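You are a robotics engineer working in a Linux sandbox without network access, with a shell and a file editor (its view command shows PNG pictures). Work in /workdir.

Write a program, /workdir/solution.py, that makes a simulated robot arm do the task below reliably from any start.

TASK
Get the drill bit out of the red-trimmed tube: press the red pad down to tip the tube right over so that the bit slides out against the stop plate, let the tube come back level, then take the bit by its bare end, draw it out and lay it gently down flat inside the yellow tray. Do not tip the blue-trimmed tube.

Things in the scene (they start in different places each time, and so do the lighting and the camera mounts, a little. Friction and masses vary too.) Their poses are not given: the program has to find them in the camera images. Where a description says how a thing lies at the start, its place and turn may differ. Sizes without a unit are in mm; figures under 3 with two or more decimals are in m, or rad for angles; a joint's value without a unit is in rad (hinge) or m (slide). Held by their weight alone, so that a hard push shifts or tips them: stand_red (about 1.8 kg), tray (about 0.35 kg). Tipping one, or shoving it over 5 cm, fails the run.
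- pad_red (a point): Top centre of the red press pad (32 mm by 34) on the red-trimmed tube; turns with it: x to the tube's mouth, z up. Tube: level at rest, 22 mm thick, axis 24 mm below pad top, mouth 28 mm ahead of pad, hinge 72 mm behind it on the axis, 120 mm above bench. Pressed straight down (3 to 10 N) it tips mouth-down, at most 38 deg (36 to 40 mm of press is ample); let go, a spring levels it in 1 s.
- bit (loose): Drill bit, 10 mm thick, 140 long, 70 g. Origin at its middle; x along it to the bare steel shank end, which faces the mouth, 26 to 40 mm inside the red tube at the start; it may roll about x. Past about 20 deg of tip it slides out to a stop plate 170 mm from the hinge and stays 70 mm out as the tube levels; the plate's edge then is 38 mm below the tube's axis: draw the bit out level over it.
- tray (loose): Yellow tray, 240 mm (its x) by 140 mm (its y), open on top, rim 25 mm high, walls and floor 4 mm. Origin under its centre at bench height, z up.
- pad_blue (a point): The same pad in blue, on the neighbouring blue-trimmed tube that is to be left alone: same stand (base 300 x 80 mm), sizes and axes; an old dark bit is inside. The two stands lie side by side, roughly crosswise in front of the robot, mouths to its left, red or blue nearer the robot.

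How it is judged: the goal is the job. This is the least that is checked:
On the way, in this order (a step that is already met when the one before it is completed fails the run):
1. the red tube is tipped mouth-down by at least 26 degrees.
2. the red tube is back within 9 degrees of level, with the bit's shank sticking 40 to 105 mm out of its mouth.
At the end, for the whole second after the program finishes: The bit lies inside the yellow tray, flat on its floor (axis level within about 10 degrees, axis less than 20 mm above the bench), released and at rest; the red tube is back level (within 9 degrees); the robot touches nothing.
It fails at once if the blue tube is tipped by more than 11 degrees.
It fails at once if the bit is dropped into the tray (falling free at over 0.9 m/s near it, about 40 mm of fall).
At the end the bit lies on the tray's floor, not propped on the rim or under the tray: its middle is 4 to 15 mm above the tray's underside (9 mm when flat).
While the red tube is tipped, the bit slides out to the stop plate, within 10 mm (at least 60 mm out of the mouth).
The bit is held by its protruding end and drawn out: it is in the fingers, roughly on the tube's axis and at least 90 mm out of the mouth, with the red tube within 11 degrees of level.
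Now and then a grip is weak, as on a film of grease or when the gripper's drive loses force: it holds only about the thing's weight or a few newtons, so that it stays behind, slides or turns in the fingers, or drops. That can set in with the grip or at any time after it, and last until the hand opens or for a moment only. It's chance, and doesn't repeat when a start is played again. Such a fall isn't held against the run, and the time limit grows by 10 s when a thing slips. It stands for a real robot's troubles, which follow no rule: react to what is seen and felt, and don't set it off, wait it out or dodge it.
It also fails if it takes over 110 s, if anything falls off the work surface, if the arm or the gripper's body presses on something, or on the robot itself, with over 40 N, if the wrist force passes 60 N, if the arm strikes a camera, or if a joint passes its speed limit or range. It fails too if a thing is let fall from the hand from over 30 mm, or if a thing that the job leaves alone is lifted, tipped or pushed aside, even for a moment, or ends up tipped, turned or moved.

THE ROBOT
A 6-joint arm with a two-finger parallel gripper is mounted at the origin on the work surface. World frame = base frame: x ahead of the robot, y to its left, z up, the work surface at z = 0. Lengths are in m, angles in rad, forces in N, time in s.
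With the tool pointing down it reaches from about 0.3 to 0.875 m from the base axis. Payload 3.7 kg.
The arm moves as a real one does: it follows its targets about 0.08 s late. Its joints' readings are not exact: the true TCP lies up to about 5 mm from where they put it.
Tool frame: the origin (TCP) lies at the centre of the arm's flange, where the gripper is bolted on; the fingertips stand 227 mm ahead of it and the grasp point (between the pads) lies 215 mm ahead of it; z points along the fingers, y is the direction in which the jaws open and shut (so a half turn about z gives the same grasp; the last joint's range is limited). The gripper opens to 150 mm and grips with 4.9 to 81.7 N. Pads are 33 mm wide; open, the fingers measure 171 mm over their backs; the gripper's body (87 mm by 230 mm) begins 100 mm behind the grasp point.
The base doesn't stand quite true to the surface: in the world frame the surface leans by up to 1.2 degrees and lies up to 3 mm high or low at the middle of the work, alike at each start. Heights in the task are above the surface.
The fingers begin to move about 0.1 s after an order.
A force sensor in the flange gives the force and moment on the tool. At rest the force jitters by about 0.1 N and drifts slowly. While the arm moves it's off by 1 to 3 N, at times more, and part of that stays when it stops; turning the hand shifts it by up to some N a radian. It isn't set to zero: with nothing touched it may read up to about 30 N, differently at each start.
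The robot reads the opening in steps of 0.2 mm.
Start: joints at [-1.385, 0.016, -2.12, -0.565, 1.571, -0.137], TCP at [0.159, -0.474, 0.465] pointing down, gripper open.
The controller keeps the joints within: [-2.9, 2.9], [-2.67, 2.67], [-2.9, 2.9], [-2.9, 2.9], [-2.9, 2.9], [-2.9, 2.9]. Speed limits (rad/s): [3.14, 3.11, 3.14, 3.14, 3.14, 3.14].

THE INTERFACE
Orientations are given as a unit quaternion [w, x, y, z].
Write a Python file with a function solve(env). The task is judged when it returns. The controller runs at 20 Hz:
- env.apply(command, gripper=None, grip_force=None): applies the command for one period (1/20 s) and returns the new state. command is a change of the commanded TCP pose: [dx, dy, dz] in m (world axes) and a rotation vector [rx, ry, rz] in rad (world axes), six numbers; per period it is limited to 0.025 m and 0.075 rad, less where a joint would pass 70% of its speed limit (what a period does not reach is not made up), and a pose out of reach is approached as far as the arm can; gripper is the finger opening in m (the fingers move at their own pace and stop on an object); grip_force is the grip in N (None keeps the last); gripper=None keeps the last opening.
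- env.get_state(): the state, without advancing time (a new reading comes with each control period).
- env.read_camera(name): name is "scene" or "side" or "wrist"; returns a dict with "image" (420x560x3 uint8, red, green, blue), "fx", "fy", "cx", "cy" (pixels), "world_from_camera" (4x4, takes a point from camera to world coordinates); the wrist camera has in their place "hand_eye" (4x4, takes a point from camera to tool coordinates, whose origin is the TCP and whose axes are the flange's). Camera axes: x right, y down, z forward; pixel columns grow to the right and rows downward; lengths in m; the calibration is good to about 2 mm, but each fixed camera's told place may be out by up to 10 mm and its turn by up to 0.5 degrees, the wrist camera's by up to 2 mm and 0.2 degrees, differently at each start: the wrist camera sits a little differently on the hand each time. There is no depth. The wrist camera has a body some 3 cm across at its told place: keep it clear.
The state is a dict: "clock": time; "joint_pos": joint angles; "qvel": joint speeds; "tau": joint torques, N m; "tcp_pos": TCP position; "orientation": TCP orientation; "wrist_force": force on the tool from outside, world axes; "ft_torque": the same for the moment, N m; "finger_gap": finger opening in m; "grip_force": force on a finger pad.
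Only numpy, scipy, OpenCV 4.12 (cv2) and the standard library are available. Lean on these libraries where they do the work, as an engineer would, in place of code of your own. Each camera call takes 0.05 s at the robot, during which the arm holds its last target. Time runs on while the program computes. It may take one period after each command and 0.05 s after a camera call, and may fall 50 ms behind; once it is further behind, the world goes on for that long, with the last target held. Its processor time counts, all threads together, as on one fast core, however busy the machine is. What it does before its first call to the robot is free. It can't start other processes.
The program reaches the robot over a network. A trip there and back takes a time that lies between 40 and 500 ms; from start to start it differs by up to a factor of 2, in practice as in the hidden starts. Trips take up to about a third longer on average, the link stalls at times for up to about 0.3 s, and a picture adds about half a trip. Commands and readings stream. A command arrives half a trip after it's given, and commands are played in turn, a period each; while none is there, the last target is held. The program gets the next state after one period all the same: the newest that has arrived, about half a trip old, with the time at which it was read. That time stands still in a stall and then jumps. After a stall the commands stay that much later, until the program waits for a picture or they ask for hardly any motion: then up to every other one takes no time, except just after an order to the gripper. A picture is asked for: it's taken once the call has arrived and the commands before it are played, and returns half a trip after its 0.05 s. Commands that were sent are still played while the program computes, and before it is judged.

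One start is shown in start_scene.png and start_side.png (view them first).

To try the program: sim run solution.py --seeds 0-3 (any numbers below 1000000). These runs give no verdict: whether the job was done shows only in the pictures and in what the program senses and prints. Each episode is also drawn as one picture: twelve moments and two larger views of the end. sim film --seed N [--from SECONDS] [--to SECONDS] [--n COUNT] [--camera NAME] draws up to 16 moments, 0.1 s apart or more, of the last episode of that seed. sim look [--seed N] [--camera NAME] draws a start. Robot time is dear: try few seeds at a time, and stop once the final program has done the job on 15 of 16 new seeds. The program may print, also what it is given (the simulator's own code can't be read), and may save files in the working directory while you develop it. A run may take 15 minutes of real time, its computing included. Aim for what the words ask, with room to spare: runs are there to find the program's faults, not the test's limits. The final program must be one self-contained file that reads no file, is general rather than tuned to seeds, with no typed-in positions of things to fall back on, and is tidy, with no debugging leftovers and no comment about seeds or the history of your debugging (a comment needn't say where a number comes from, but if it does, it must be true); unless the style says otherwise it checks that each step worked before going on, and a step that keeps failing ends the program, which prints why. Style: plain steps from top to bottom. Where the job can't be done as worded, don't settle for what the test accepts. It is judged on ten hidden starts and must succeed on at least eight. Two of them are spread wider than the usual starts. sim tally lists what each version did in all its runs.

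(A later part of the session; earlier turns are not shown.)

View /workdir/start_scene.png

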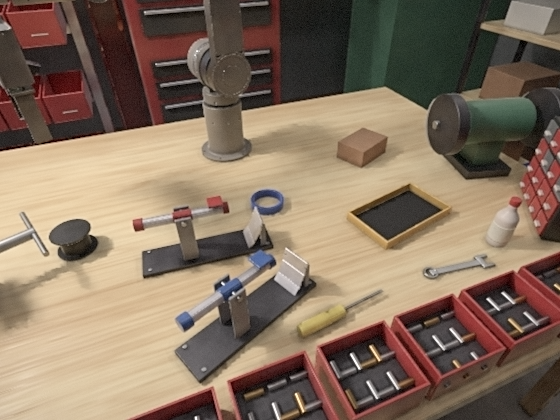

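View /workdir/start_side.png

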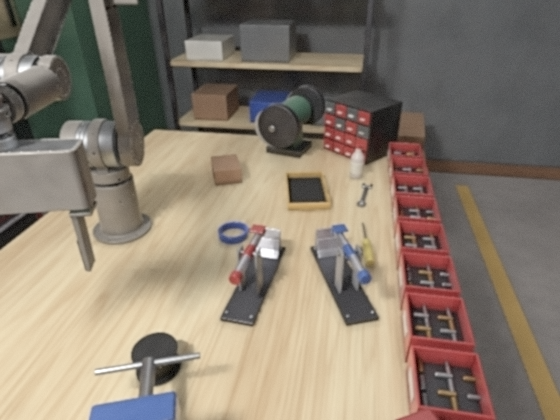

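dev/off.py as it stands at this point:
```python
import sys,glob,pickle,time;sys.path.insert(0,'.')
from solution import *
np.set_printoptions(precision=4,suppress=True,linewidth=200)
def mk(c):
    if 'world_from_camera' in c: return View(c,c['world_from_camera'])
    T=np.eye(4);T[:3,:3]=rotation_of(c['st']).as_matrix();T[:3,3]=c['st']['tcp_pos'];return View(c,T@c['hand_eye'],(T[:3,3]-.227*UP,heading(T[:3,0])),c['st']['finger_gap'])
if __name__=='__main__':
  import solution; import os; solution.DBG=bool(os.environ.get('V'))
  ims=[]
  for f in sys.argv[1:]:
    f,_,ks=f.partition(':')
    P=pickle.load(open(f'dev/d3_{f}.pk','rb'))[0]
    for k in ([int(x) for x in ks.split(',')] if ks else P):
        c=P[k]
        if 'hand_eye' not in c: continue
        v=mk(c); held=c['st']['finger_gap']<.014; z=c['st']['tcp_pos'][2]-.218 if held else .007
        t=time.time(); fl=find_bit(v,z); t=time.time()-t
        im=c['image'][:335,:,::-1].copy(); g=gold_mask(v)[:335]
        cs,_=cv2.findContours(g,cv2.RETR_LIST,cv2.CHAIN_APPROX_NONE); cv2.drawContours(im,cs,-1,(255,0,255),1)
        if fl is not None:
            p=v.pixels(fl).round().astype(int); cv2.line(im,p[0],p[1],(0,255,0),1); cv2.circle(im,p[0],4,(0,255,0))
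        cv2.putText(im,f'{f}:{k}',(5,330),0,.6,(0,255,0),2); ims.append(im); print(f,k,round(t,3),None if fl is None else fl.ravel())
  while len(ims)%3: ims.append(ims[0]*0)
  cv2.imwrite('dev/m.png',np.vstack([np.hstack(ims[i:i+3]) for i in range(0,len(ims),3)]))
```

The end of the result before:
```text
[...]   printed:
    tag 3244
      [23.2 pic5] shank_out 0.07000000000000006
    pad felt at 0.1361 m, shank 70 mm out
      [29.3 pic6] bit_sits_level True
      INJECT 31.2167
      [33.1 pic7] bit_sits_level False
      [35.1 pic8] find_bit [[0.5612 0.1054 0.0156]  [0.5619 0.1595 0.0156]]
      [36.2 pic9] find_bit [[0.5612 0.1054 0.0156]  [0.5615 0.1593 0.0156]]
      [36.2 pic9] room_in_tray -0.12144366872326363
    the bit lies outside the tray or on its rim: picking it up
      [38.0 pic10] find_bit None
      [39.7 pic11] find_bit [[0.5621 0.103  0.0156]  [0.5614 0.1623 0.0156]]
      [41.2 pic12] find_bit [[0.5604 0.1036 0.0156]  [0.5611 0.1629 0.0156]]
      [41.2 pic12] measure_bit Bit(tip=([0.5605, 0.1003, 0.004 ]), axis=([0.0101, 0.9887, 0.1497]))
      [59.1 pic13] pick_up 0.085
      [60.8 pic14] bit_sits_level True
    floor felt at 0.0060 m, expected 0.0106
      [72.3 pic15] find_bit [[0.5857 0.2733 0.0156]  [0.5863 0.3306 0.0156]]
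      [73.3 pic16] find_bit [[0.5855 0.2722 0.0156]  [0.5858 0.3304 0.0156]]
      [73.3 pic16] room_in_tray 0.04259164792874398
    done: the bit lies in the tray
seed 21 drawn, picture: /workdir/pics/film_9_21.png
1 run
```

```bash
cd /workdir; V=1 python3 dev/off.py 4808:6,7,8,9,10,11 3244:2,8,10,11,12,13; python3 -c "
import numpy as np,pickle
np.set_printoptions(precision=4,suppress=True,linewidth=200)
P,l=pickle.load(open('dev/d3_3244.pk','rb'))
for c,k,s in l[::5]:
  if 43<s['clock']<70: print(s['clock'],s['tcp_pos']-[0,0,.227],s['wrist_force'].round(1),round(s['finger_gap'],4),round(s['grip_force'],1))
"
```

View /workdir/dev/m.png

```text
     [ 0.6197 -0.015 ] 0.051 0.016 ripple 1.3 grey 0.23 contrast 63
4808 6 0.042 None
     [ 0.5544 -0.0724] 0.055 0.015 ripple 4.6 grey 0.73 contrast 15
     [0.5482 0.0257] 0.043 0.016 ripple 11.5 grey 0.48 contrast 4
     [ 0.5544 -0.0724] 0.055 0.015 ripple 4.6 grey 0.73 contrast 15
     [0.5504 0.0254] 0.041 0.016 ripple 11.2 grey 0.48 contrast 4
     [ 0.5544 -0.0724] 0.055 0.015 ripple 4.6 grey 0.73 contrast 15
     [0.5516 0.0253] 0.04 0.016 ripple 11.1 grey 0.47 contrast 3
     [ 0.5544 -0.0724] 0.055 0.015 ripple 4.6 grey 0.73 contrast 15
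     [0.5543 0.0253] 0.04 0.016 ripple 11.4 grey 0.47 contrast 2
     [ 0.5544 -0.0723] 0.055 0.015 ripple 4.6 grey 0.73 contrast 15
     [0.5552 0.0252] 0.04 0.016 ripple 11.6 grey 0.46 contrast 2
     [ 0.5544 -0.0723] 0.055 0.015 ripple 4.6 grey 0.73 contrast 15
     [0.5581 0.0261] 0.041 0.017 ripple 11.5 grey 0.39 contrast 5
     [0.4614 0.1788] 0.087 0.017 ripple 3.1 grey 0.44 contrast 2
4808 7 0.034 None
     [0.6003 0.1351] 0.047 0.017 ripple 3.6 grey 0.36 contrast 9
     [0.6    0.1333] 0.05 0.017 ripple 2.9 grey 0.35 contrast 9
     [0.464  0.1303] 0.059 0.013 ripple 1.6 grey 0.34 contrast 3
     [0.5996 0.1318] 0.053 0.018 ripple 3.0 grey 0.31 contrast 4
     [0.5501 0.0226] 0.052 0.016 ripple 10.4 grey 0.58 contrast 3
     [0.551  0.0232] 0.051 0.016 ripple 10.6 grey 0.59 contrast 2
     [0.5533 0.0241] 0.048 0.016 ripple 10.6 grey 0.59 contrast 2
     [0.5989 0.1293] 0.06 0.017 ripple 3.7 grey 0.34 contrast 4
     [0.5542 0.0244] 0.048 0.016 ripple 10.7 grey 0.57 contrast 3
     [0.5989 0.1293] 0.06 0.017 ripple 3.7 grey 0.34 contrast 4
     [0.599 0.129] 0.059 0.017 ripple 3.9 grey 0.32 contrast 4
4808 8 0.032 None
     [0.812 0.132] 0.055 0.01 ripple 1.9 grey 0.25 contrast 7
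     [0.8121 0.1329] 0.052 0.011 ripple 1.6 grey 0.22 contrast 8
4808 9 0.043 None
     [0.1571 0.3756] 0.064 0.016 ripple 1.4 grey 0.29 contrast 11
     [0.1572 0.3753] 0.064 0.016 ripple 1.5 grey 0.29 contrast 11
     [0.1604 0.375 ] 0.051 0.017 ripple 1.4 grey 0.41 contrast 12
     [0.1613 0.3749] 0.044 0.017 ripple 1.4 grey 0.47 contrast 13
     [0.4931 0.2698] 0.029 0.017 ripple 8.3 grey 0.51 contrast 4
     [0.162  0.3748] 0.043 0.017 ripple 1.4 grey 0.47 contrast 13
     [0.5438 0.2687] 0.028 0.018 ripple 8.4 grey 0.47 contrast 2
     [0.4894 0.2703] 0.028 0.017 ripple 7.9 grey 0.50 contrast 4
     [0.1621 0.3748] 0.04 0.016 ripple 1.2 grey 0.47 contrast 14
4808 10 0.033 None
     [0.9138 0.0944] 0.05 0.006 ripple 3.3 grey 0.70 contrast 31
     [ 0.5564 -0.0834] 0.064 0.014 ripple 5.6 grey 0.78 contrast 9
     [0.5502 0.0213] 0.042 0.015 ripple 13.1 grey 0.38 contrast 5
     [ 0.5564 -0.0834] 0.064 0.014 ripple 5.6 grey 0.78 contrast 9
     [0.5518 0.021 ] 0.041 0.015 ripple 12.6 grey 0.39 contrast 4
     [ 0.5564 -0.0834] 0.064 0.014 ripple 5.6 grey 0.78 contrast 9
     [0.5527 0.0211] 0.04 0.015 ripple 12.5 grey 0.40 contrast 3
     [0.8068 0.1122] 0.073 0.007 ripple 3.7 grey 0.28 contrast 17
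     [ 0.5564 -0.0833] 0.063 0.014 ripple 5.6 grey 0.78 contrast 10
     [0.5543 0.0211] 0.04 0.016 ripple 12.3 grey 0.38 contrast 2
     [ 0.5564 -0.0832] 0.063 0.014 ripple 5.6 grey 0.78 contrast 10
     [0.5551 0.021 ] 0.04 0.015 ripple 12.2 grey 0.37 contrast 2
     [ 0.5562 -0.0763] 0.05 0.013 ripple 4.4 grey 0.31 contrast 26
4808 11 0.036 None
     [ 0.9203 -0.3791] 0.072 0.008 ripple 3.5 grey 0.46 contrast 8
     [ 0.9271 -0.3792] 0.054 0.009 ripple 3.6 grey 0.45 contrast 12
     [ 0.1892 -0.0278] 0.065 0.005 ripple 1.5 grey 0.25 contrast 12
     [ 0.9263 -0.3792] 0.056 0.009 ripple 3.8 grey 0.45 contrast 12
     [ 0.9229 -0.3792] 0.065 0.009 ripple 3.6 grey 0.46 contrast 9
3244 2 0.025 None
     [0.6162 0.2222] 0.088 0.013 ripple 2.7 grey 0.33 contrast 17
     [0.6157 0.222 ] 0.087 0.012 ripple 2.7 grey 0.31 contrast 17
     [0.6157 0.222 ] 0.087 0.012 ripple 2.7 grey 0.31 contrast 17
     [0.2328 0.4675] 0.049 0.014 ripple 1.4 grey 0.30 contrast 10
     [0.5613 0.131 ] 0.055 0.012 ripple 15.9 grey 0.70 contrast 25
     [0.7165 0.4115] 0.046 0.015 ripple 7.4 grey 0.43 contrast 26
     [0.235  0.4641] 0.059 0.015 ripple 1.2 grey 0.36 contrast 9
     [0.5613 0.1308] 0.056 0.012 ripple 15.7 grey 0.70 contrast 25
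     [0.7156 0.4111] 0.056 0.016 ripple 8.3 grey 0.37 contrast 33
     [0.455  0.4498] 0.054 0.015 ripple 6.1 grey 0.23 contrast 12
     [0.2341 0.4662] 0.057 0.014 ripple 2.0 grey 0.40 contrast 7
     [0.1562 0.477 ] 0.065 0.016 ripple 1.5 grey 0.25 contrast 3
     [0.5613 0.1308] 0.056 0.012 ripple 15.7 grey 0.70 contrast 25
     [0.7159 0.4123] 0.06 0.016 ripple 8.0 grey 0.32 contrast 33
     [0.4547 0.4502] 0.055 0.014 ripple 6.7 grey 0.24 contrast 12
     [0.2339 0.4667] 0.056 0.014 ripple 1.9 grey 0.40 contrast 7
     [0.1564 0.4754] 0.067 0.016 ripple 1.7 grey 0.25 contrast 2
     [0.5613 0.1308] 0.056 0.012 ripple 15.7 grey 0.70 contrast 25
     [0.4545 0.4502] 0.055 0.014 ripple 6.6 grey 0.24 contrast 12
     [0.1564 0.474 ] 0.068 0.016 ripple 1.8 grey 0.26 contrast 2
     [0.2336 0.4692] 0.051 0.016 ripple 1.6 grey 0.42 contrast 7
     [0.5613 0.1308] 0.056 0.012 ripple 15.7 grey 0.70 contrast 25
     [0.7044 0.4081] 0.057 0.013 ripple 8.9 grey 0.21 contrast 8
     [0.1566 0.4736] 0.069 0.016 ripple 1.9 grey 0.25 contrast 3
     [0.1568 0.4722] 0.071 0.017 ripple 2.2 grey 0.26 contrast 3
     [0.228  0.4716] 0.047 0.016 ripple 1.3 grey 0.40 contrast 9
     [0.2272 0.4708] 0.049 0.016 ripple 1.7 grey 0.39 contrast 10
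     [0.6164 0.2221] 0.087 0.013 ripple 2.6 grey 0.33 contrast 16
     [0.6162 0.2222] 0.088 0.013 ripple 2.7 grey 0.33 contrast 17
3244 8 0.088 [0.5609 0.1034 0.007  0.5617 0.1586 0.007 ]
     [0.1824 0.3524] 0.069 0.01 ripple 2.7 grey 0.45 contrast 7
     [0.1824 0.3524] 0.069 0.01 ripple 2.7 grey 0.45 contrast 7
     [0.1821 0.3525] 0.068 0.01 ripple 2.6 grey 0.45 contrast 7
     [0.6597 0.3634] 0.053 0.017 ripple 3.2 grey 0.35 contrast 3
     [0.6594 0.3622] 0.056 0.017 ripple 2.6 grey 0.36 contrast 2
     [0.1788 0.3549] 0.059 0.01 ripple 2.4 grey 0.45 contrast 8
     [0.5612 0.1342] 0.06 0.013 ripple 19.8 grey 0.25 contrast 52
     [0.5612 0.1342] 0.06 0.013 ripple 19.8 grey 0.25 contrast 52
     [0.5612 0.1342] 0.06 0.013 ripple 19.8 grey 0.25 contrast 52
     [0.6584 0.3589] 0.063 0.017 ripple 3.3 grey 0.38 contrast 2
     [0.5612 0.1342] 0.06 0.013 ripple 19.8 grey 0.25 contrast 52
     [0.6585 0.3587] 0.063 0.017 ripple 3.5 grey 0.37 contrast 3
     [0.5612 0.1342] 0.06 0.013 ripple 19.8 grey 0.25 contrast 52
     [0.5227 0.3457] 0.071 0.012 ripple 1.9 grey 0.21 contrast 3
     [0.6585 0.3587] 0.063 0.017 ripple 3.5 grey 0.37 contrast 3
3244 10 0.04 None
     [0.9252 0.2448] 0.045 0.004 ripple 2.8 grey 0.47 contrast 27
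     [0.5605 0.133 ] 0.061 0.012 ripple 16.5 grey 0.66 contrast 16
     [0.5605 0.133 ] 0.061 0.012 ripple 16.5 grey 0.66 contrast 16
     [0.5605 0.133 ] 0.061 0.012 ripple 16.5 grey 0.66 contrast 16
     [0.5605 0.133 ] 0.061 0.012 ripple 16.5 grey 0.66 contrast 16
     [0.5605 0.1326] 0.06 0.012 ripple 15.6 grey 0.66 contrast 17
3244 11 0.036 [0.5609 0.1027 0.007  0.5602 0.1634 0.007 ]
     [0.9353 0.3042] 0.046 0.017 ripple 9.2 grey 0.89 contrast 15
     [0.936 0.303] 0.046 0.017 ripple 7.9 grey 0.89 contrast 24
     [0.5608 0.1336] 0.061 0.012 ripple 16.0 grey 0.46 contrast 28
     [0.9369 0.3014] 0.044 0.017 ripple 6.0 grey 0.83 contrast 11
     [0.5608 0.1336] 0.061 0.012 ripple 16.0 grey 0.46 contrast 28
     [0.9378 0.3008] 0.043 0.018 ripple 6.3 grey 0.80 contrast 21
     [0.5608 0.1336] 0.061 0.012 ripple 16.0 grey 0.46 contrast 28
     [0.9387 0.2998] 0.041 0.017 ripple 5.9 grey 0.81 contrast 69
     [0.5608 0.1336] 0.061 0.012 ripple 16.0 grey 0.46 contrast 28
     [0.9393 0.299 ] 0.04 0.017 ripple 7.1 grey 0.75 contrast 52
     [0.5608 0.1336] 0.061 0.012 ripple 16.0 grey 0.46 contrast 28
     [0.9394 0.2988] 0.04 0.017 ripple 7.0 grey 0.72 contrast 48
     [0.9285 0.3145] 0.039 0.016 ripple 8.9 grey 0.80 contrast 14
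3244 12 0.044 [0.5605 0.1033 0.007  0.5612 0.1639 0.007 ]
     [0.9353 0.3019] 0.044 0.017 ripple 7.1 grey 0.86 contrast 20
     [0.561  0.1323] 0.059 0.012 ripple 14.1 grey 0.58 contrast 18
     [0.9364 0.301 ] 0.043 0.017 ripple 6.0 grey 0.74 contrast 6
     [0.561  0.1323] 0.059 0.012 ripple 14.3 grey 0.57 contrast 18
     [0.9379 0.3005] 0.042 0.017 ripple 6.2 grey 0.78 contrast 62
     [0.561  0.1323] 0.059 0.012 ripple 14.3 grey 0.57 contrast 18
     [0.9387 0.2999] 0.042 0.016 ripple 6.5 grey 0.62 contrast 41
     [0.561  0.1323] 0.059 0.012 ripple 14.3 grey 0.57 contrast 18
     [0.9388 0.2995] 0.042 0.015 ripple 6.6 grey 0.49 contrast 31
     [0.561 0.132] 0.058 0.012 ripple 14.9 grey 0.61 contrast 17
     [0.9388 0.2996] 0.042 0.015 ripple 6.5 grey 0.52 contrast 32
     [0.9388 0.2997] 0.042 0.016 ripple 6.5 grey 0.55 contrast 35
     [0.9387 0.2999] 0.042 0.016 ripple 6.5 grey 0.62 contrast 41
3244 13 0.046 [0.5604 0.1028 0.007  0.5615 0.1611 0.007 ]
43.125 [0.5617 0.2095 0.1902] [-2.7  2.   0. ] 0.1499 0.0
43.3 [0.5617 0.2095 0.1902] [-3.2  1.7  0.2] 0.1499 0.0
43.55 [0.5616 0.2095 0.1903] [-2.7  2.2 -0. ] 0.1499 0.0
43.825 [0.5613 0.1965 0.1898] [-3.2  2.8 -0.9] 0.1207 0.0
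44.1083 [0.5614 0.1833 0.19  ] [-2.8  2.9  0.2] 0.0706 0.0
44.3167 [0.5613 0.184  0.1769] [-3.  2.  0.] 0.0338 0.0
44.5333 [0.5613 0.1842 0.1532] [-2.8  1.9 -0.5] 0.026 0.0
44.7583 [0.5613 0.1842 0.122 ] [-3.2  2.5 -0.2] 0.026 0.0
45.075 [0.5613 0.1842 0.0782] [-3.7  2.   0.3] 0.026 0.0
45.3583 [0.5611 0.1842 0.0445] [-2.8  1.9 -0.4] 0.026 0.0
45.5833 [0.5613 0.1842 0.0309] [-2.5  1.9 -0.6] 0.026 0.0
45.8583 [0.5613 0.1844 0.029 ] [-2.2  2.  -0.5] 0.026 0.0
46.1083 [0.5613 0.1844 0.029 ] [-2.3  2.1 -0.1] 0.026 0.0
46.325 [0.5613 0.1844 0.029 ] [-2.4  2.2 -0.3] 0.026 0.0
46.6167 [0.5614 0.1844 0.0292] [-2.6  2.2 -0.1] 0.026 0.0
46.8667 [0.5613 0.1844 0.027 ] [-2.9  1.7 -0.3] 0.026 0.0
47.0833 [0.5613 0.1844 0.027 ] [-2.7  2.  -0.2] 0.026 0.0
47.3083 [0.5613 0.1844 0.027 ] [-2.9  1.8 -0. ] 0.026 0.0
47.5833 [0.5613 0.1844 0.0248] [-2.7  1.8 -0.6] 0.026 0.0
47.8333 [0.5613 0.1844 0.0248] [-2.7  1.9 -0.4] 0.026 0.0
48.1167 [0.5613 0.1844 0.0238] [-3.1  2.1 -0.6] 0.026 0.0
48.3583 [0.5613 0.1844 0.0226] [-2.8  1.4 -0.3] 0.026 0.0
48.525 [0.5613 0.1844 0.0227] [-2.7  1.6 -0.4] 0.026 0.0
48.8167 [0.5613 0.1844 0.0206] [-2.5  1.8 -0.5] 0.026 0.0
48.9833 [0.5613 0.1844 0.0205] [-2.1  1.5 -0.1] 0.026 0.0
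49.225 [0.5613 0.1844 0.0205] [-2.2  1.6 -0.1] 0.026 0.0
49.525 [0.5613 0.1844 0.0184] [-2.3  1.9  0.1] 0.026 0.0
49.875 [0.5613 0.1844 0.0184] [-2.3  1.8  0.1] 0.026 0.0
50.0917 [0.5613 0.1844 0.0183] [-2.2  2.   0.5] 0.026 0.0
50.25 [0.5613 0.1844 0.0167] [-2.1  2.7  0.1] 0.026 0.0
50.5583 [0.5613 0.1844 0.0162] [-2.6  2.9  0.2] 0.026 0.0
50.8583 [0.5613 0.1844 0.0162] [-2.9  2.9  0.5] 0.026 0.0
51.0333 [0.5613 0.1844 0.0155] [-2.6  3.  -0.1] 0.026 0.0
51.2833 [0.5613 0.1844 0.014 ] [-2.5  2.4  0.1] 0.026 0.0
51.6 [0.5613 0.1844 0.0139] [-2.5  2.6 -0.2] 0.026 0.0
51.8417 [0.5613 0.1844 0.0122] [-2.3  2.2  0.5] 0.026 0.0
52.0833 [0.5613 0.1844 0.0119] [-2.3  2.   0.8] 0.026 0.0
52.2917 [0.5613 0.1844 0.0114] [-2.4  2.2  0.7] 0.026 0.0
52.6 [0.5613 0.1844 0.0098] [-2.3  2.2  0.8] 0.026 0.0
52.875 [0.5613 0.1844 0.0098] [-2.4  2.5  1. ] 0.026 0.0
53.1167 [0.5613 0.1843 0.0079] [-1.8  2.7 -0. ] 0.026 0.0
53.2667 [0.5613 0.1843 0.0076] [-2.3  2.3 -0.4] 0.026 0.0
53.5667 [0.5614 0.1843 0.0076] [-2.1  2.2  0.1] 0.026 0.0
53.875 [0.5613 0.1843 0.0057] [-2.7  2.7 -0.4] 0.026 0.0
54.1083 [0.5613 0.1843 0.0056] [-2.5  2.7 -0.3] 0.026 0.0
54.3667 [0.5613 0.1843 0.0038] [-2.3  2.  -0.6] 0.026 0.0
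54.5917 [0.5613 0.1843 0.0034] [-2.3  2.  -0.4] 0.026 0.0
54.8 [0.5613 0.1843 0.0035] [-2.3  1.9 -0.1] 0.026 0.0
55.1083 [0.5613 0.1843 0.0012] [-2.7  2.3  0.3] 0.026 0.0
55.3667 [0.5613 0.1843 0.0013] [-2.6  2.1  0.1] 0.026 0.0
55.5417 [0.5614 0.1843 0.0013] [-2.7  2.8  0.3] 0.026 0.0
55.875 [ 0.5614  0.1843 -0.0008] [-2.5  2.9  0.2] 0.026 0.0
56.0667 [ 0.5614  0.1843 -0.0008] [-2.7  2.8 -0.1] 0.026 0.0
56.35 [ 0.5611  0.1843 -0.0011] [-19.3  -2.1  26.1] 0.026 13.1
56.5417 [ 0.561   0.1842 -0.0011] [-19.5  -2.   26.1] 0.026 13.1
56.8583 [ 0.561   0.1842 -0.0008] [-2.9  2.8 -0.6] 0.026 0.0
57.0667 [ 0.561   0.1842 -0.0008] [-2.9  2.6 -0. ] 0.0094 16.0
57.3667 [ 0.5612  0.1843 -0.0002] [-2.6  2.6 -1. ] 0.0094 16.0
57.575 [ 0.5613  0.1843 -0.    ] [-2.6  2.4 -1. ] 0.0094 16.0
57.85 [0.5613 0.1843 0.0007] [-2.   2.6 -1.3] 0.0094 16.0
58.0667 [0.5613 0.1843 0.0092] [-2.4  2.2 -1.1] 0.0094 16.0
58.3583 [0.5614 0.1843 0.0256] [-3.   2.4 -1. ] 0.0094 16.0
58.625 [0.5613 0.1843 0.031 ] [-2.8  2.  -1.6] 0.0094 16.0
58.8667 [0.5612 0.1843 0.0538] [-3.1  2.1 -0.1] 0.0094 16.0
59.125 [0.5611 0.1843 0.0984] [-2.3  1.8 -1.6] 0.0094 16.0
59.3583 [0.5613 0.1844 0.1542] [-2.8  2.5 -0.4] 0.0094 16.0
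59.6167 [0.5612 0.1844 0.19  ] [-2.6  2.9  0.3] 0.0094 16.0
59.7917 [0.5627 0.1897 0.1911] [-2.7  0.9 -1.4] 0.0094 16.0
60.8417 [0.5889 0.266  0.1903] [-2.4  2.2 -1.5] 0.0094 16.0
61.1417 [0.5889 0.266  0.1903] [-2.5  2.3 -1.6] 0.0094 16.0
61.4417 [0.5886 0.2659 0.1895] [-2.6  2.2 -0.7] 0.0094 16.0
61.65 [0.5888 0.266  0.1782] [-2.   1.9 -0. ] 0.0094 16.0
61.95 [0.5887 0.266  0.1382] [-2.3  2.5 -0.9] 0.0094 16.0
62.1583 [0.5886 0.2659 0.1088] [-2.6  1.9 -0.6] 0.0094 16.0
62.4333 [0.5889 0.266  0.0883] [-2.   1.9 -0.3] 0.0094 16.0
62.7 [0.589  0.2677 0.0839] [-3.   1.3 -1.3] 0.0094 16.0
62.7667 [0.5892 0.2711 0.0844] [-2.5  1.9 -0.9] 0.0094 16.0
63.175 [0.5901 0.3139 0.0716] [-2.2  2.7 -2.7] 0.0094 16.0
63.4083 [0.591  0.3289 0.062 ] [-3.   1.5 -0.1] 0.0094 16.0
63.7 [0.5911 0.3482 0.0319] [-2.9  2.2 -1. ] 0.0094 16.0
63.925 [0.5914 0.3507 0.0175] [-2.5  2.5 -0.8] 0.0094 16.0
64.175 [0.5915 0.3508 0.015 ] [-2.4  2.1 -0.2] 0.0094 16.0
64.425 [0.5914 0.351  0.0149] [-2.7  2.3 -0.5] 0.0094 16.0
64.65 [0.5914 0.351  0.0149] [-2.6  2.4 -0.6] 0.0094 16.0
64.9083 [0.5915 0.351  0.0149] [-2.8  2.2  0.2] 0.0094 16.0
65.1833 [0.5915 0.3511 0.0131] [-2.7  1.9 -0.1] 0.0094 16.0
65.3917 [0.5915 0.3511 0.0131] [-2.5  1.9 -0.2] 0.0094 16.0
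65.6583 [0.5915 0.3511 0.012 ] [-2.6  2.5  0.2] 0.0094 16.0
65.95 [0.5915 0.3511 0.0111] [-2.5  2.9 -0.5] 0.0094 16.0
66.1667 [0.5914 0.351  0.0111] [-2.6  3.2 -0.6] 0.0094 16.0
66.45 [0.5914 0.351  0.009 ] [-2.9  2.9 -0.7] 0.0094 16.0
66.625 [0.5914 0.351  0.009 ] [-3.1  2.7 -0.6] 0.0094 16.0
66.95 [0.5914 0.351  0.0081] [-3.5  2.2 -1. ] 0.0094 16.0
67.1833 [0.5914 0.351  0.0068] [-2.5  2.4 -0.7] 0.0094 16.0
67.4417 [0.5914 0.351  0.0068] [-2.7  2.6 -0.7] 0.0094 16.0
67.6917 [0.5914 0.351  0.0053] [-5.4  1.   5.1] 0.0094 18.8
67.9083 [0.5915 0.351  0.0053] [-4.4  1.7  3.9] 0.0094 18.1
68.1667 [0.5915 0.3511 0.0053] [-5.6  0.6  8.5] 0.0094 20.1
68.375 [0.5915 0.351  0.0053] [-1.5  2.6  0.7] 0.0094 16.3
68.6833 [0.5913 0.351  0.0055] [-2.1  2.4 -0.3] 0.0289 0.0
68.925 [0.5914 0.351  0.0061] [-2.2  2.1 -0.7] 0.0299 0.0
69.1333 [0.5914 0.351  0.0064] [-1.8  2.1 -0.3] 0.0299 0.0
69.45 [0.5912 0.3509 0.0128] [-2.5  1.5 -0.1] 0.0299 0.0
69.6917 [0.5912 0.351  0.0272] [-2.4  2.5 -0.5] 0.0299 0.0
69.9333 [0.5914 0.351  0.0363] [-2.9  2.5 -0.3] 0.0299 0.0
```

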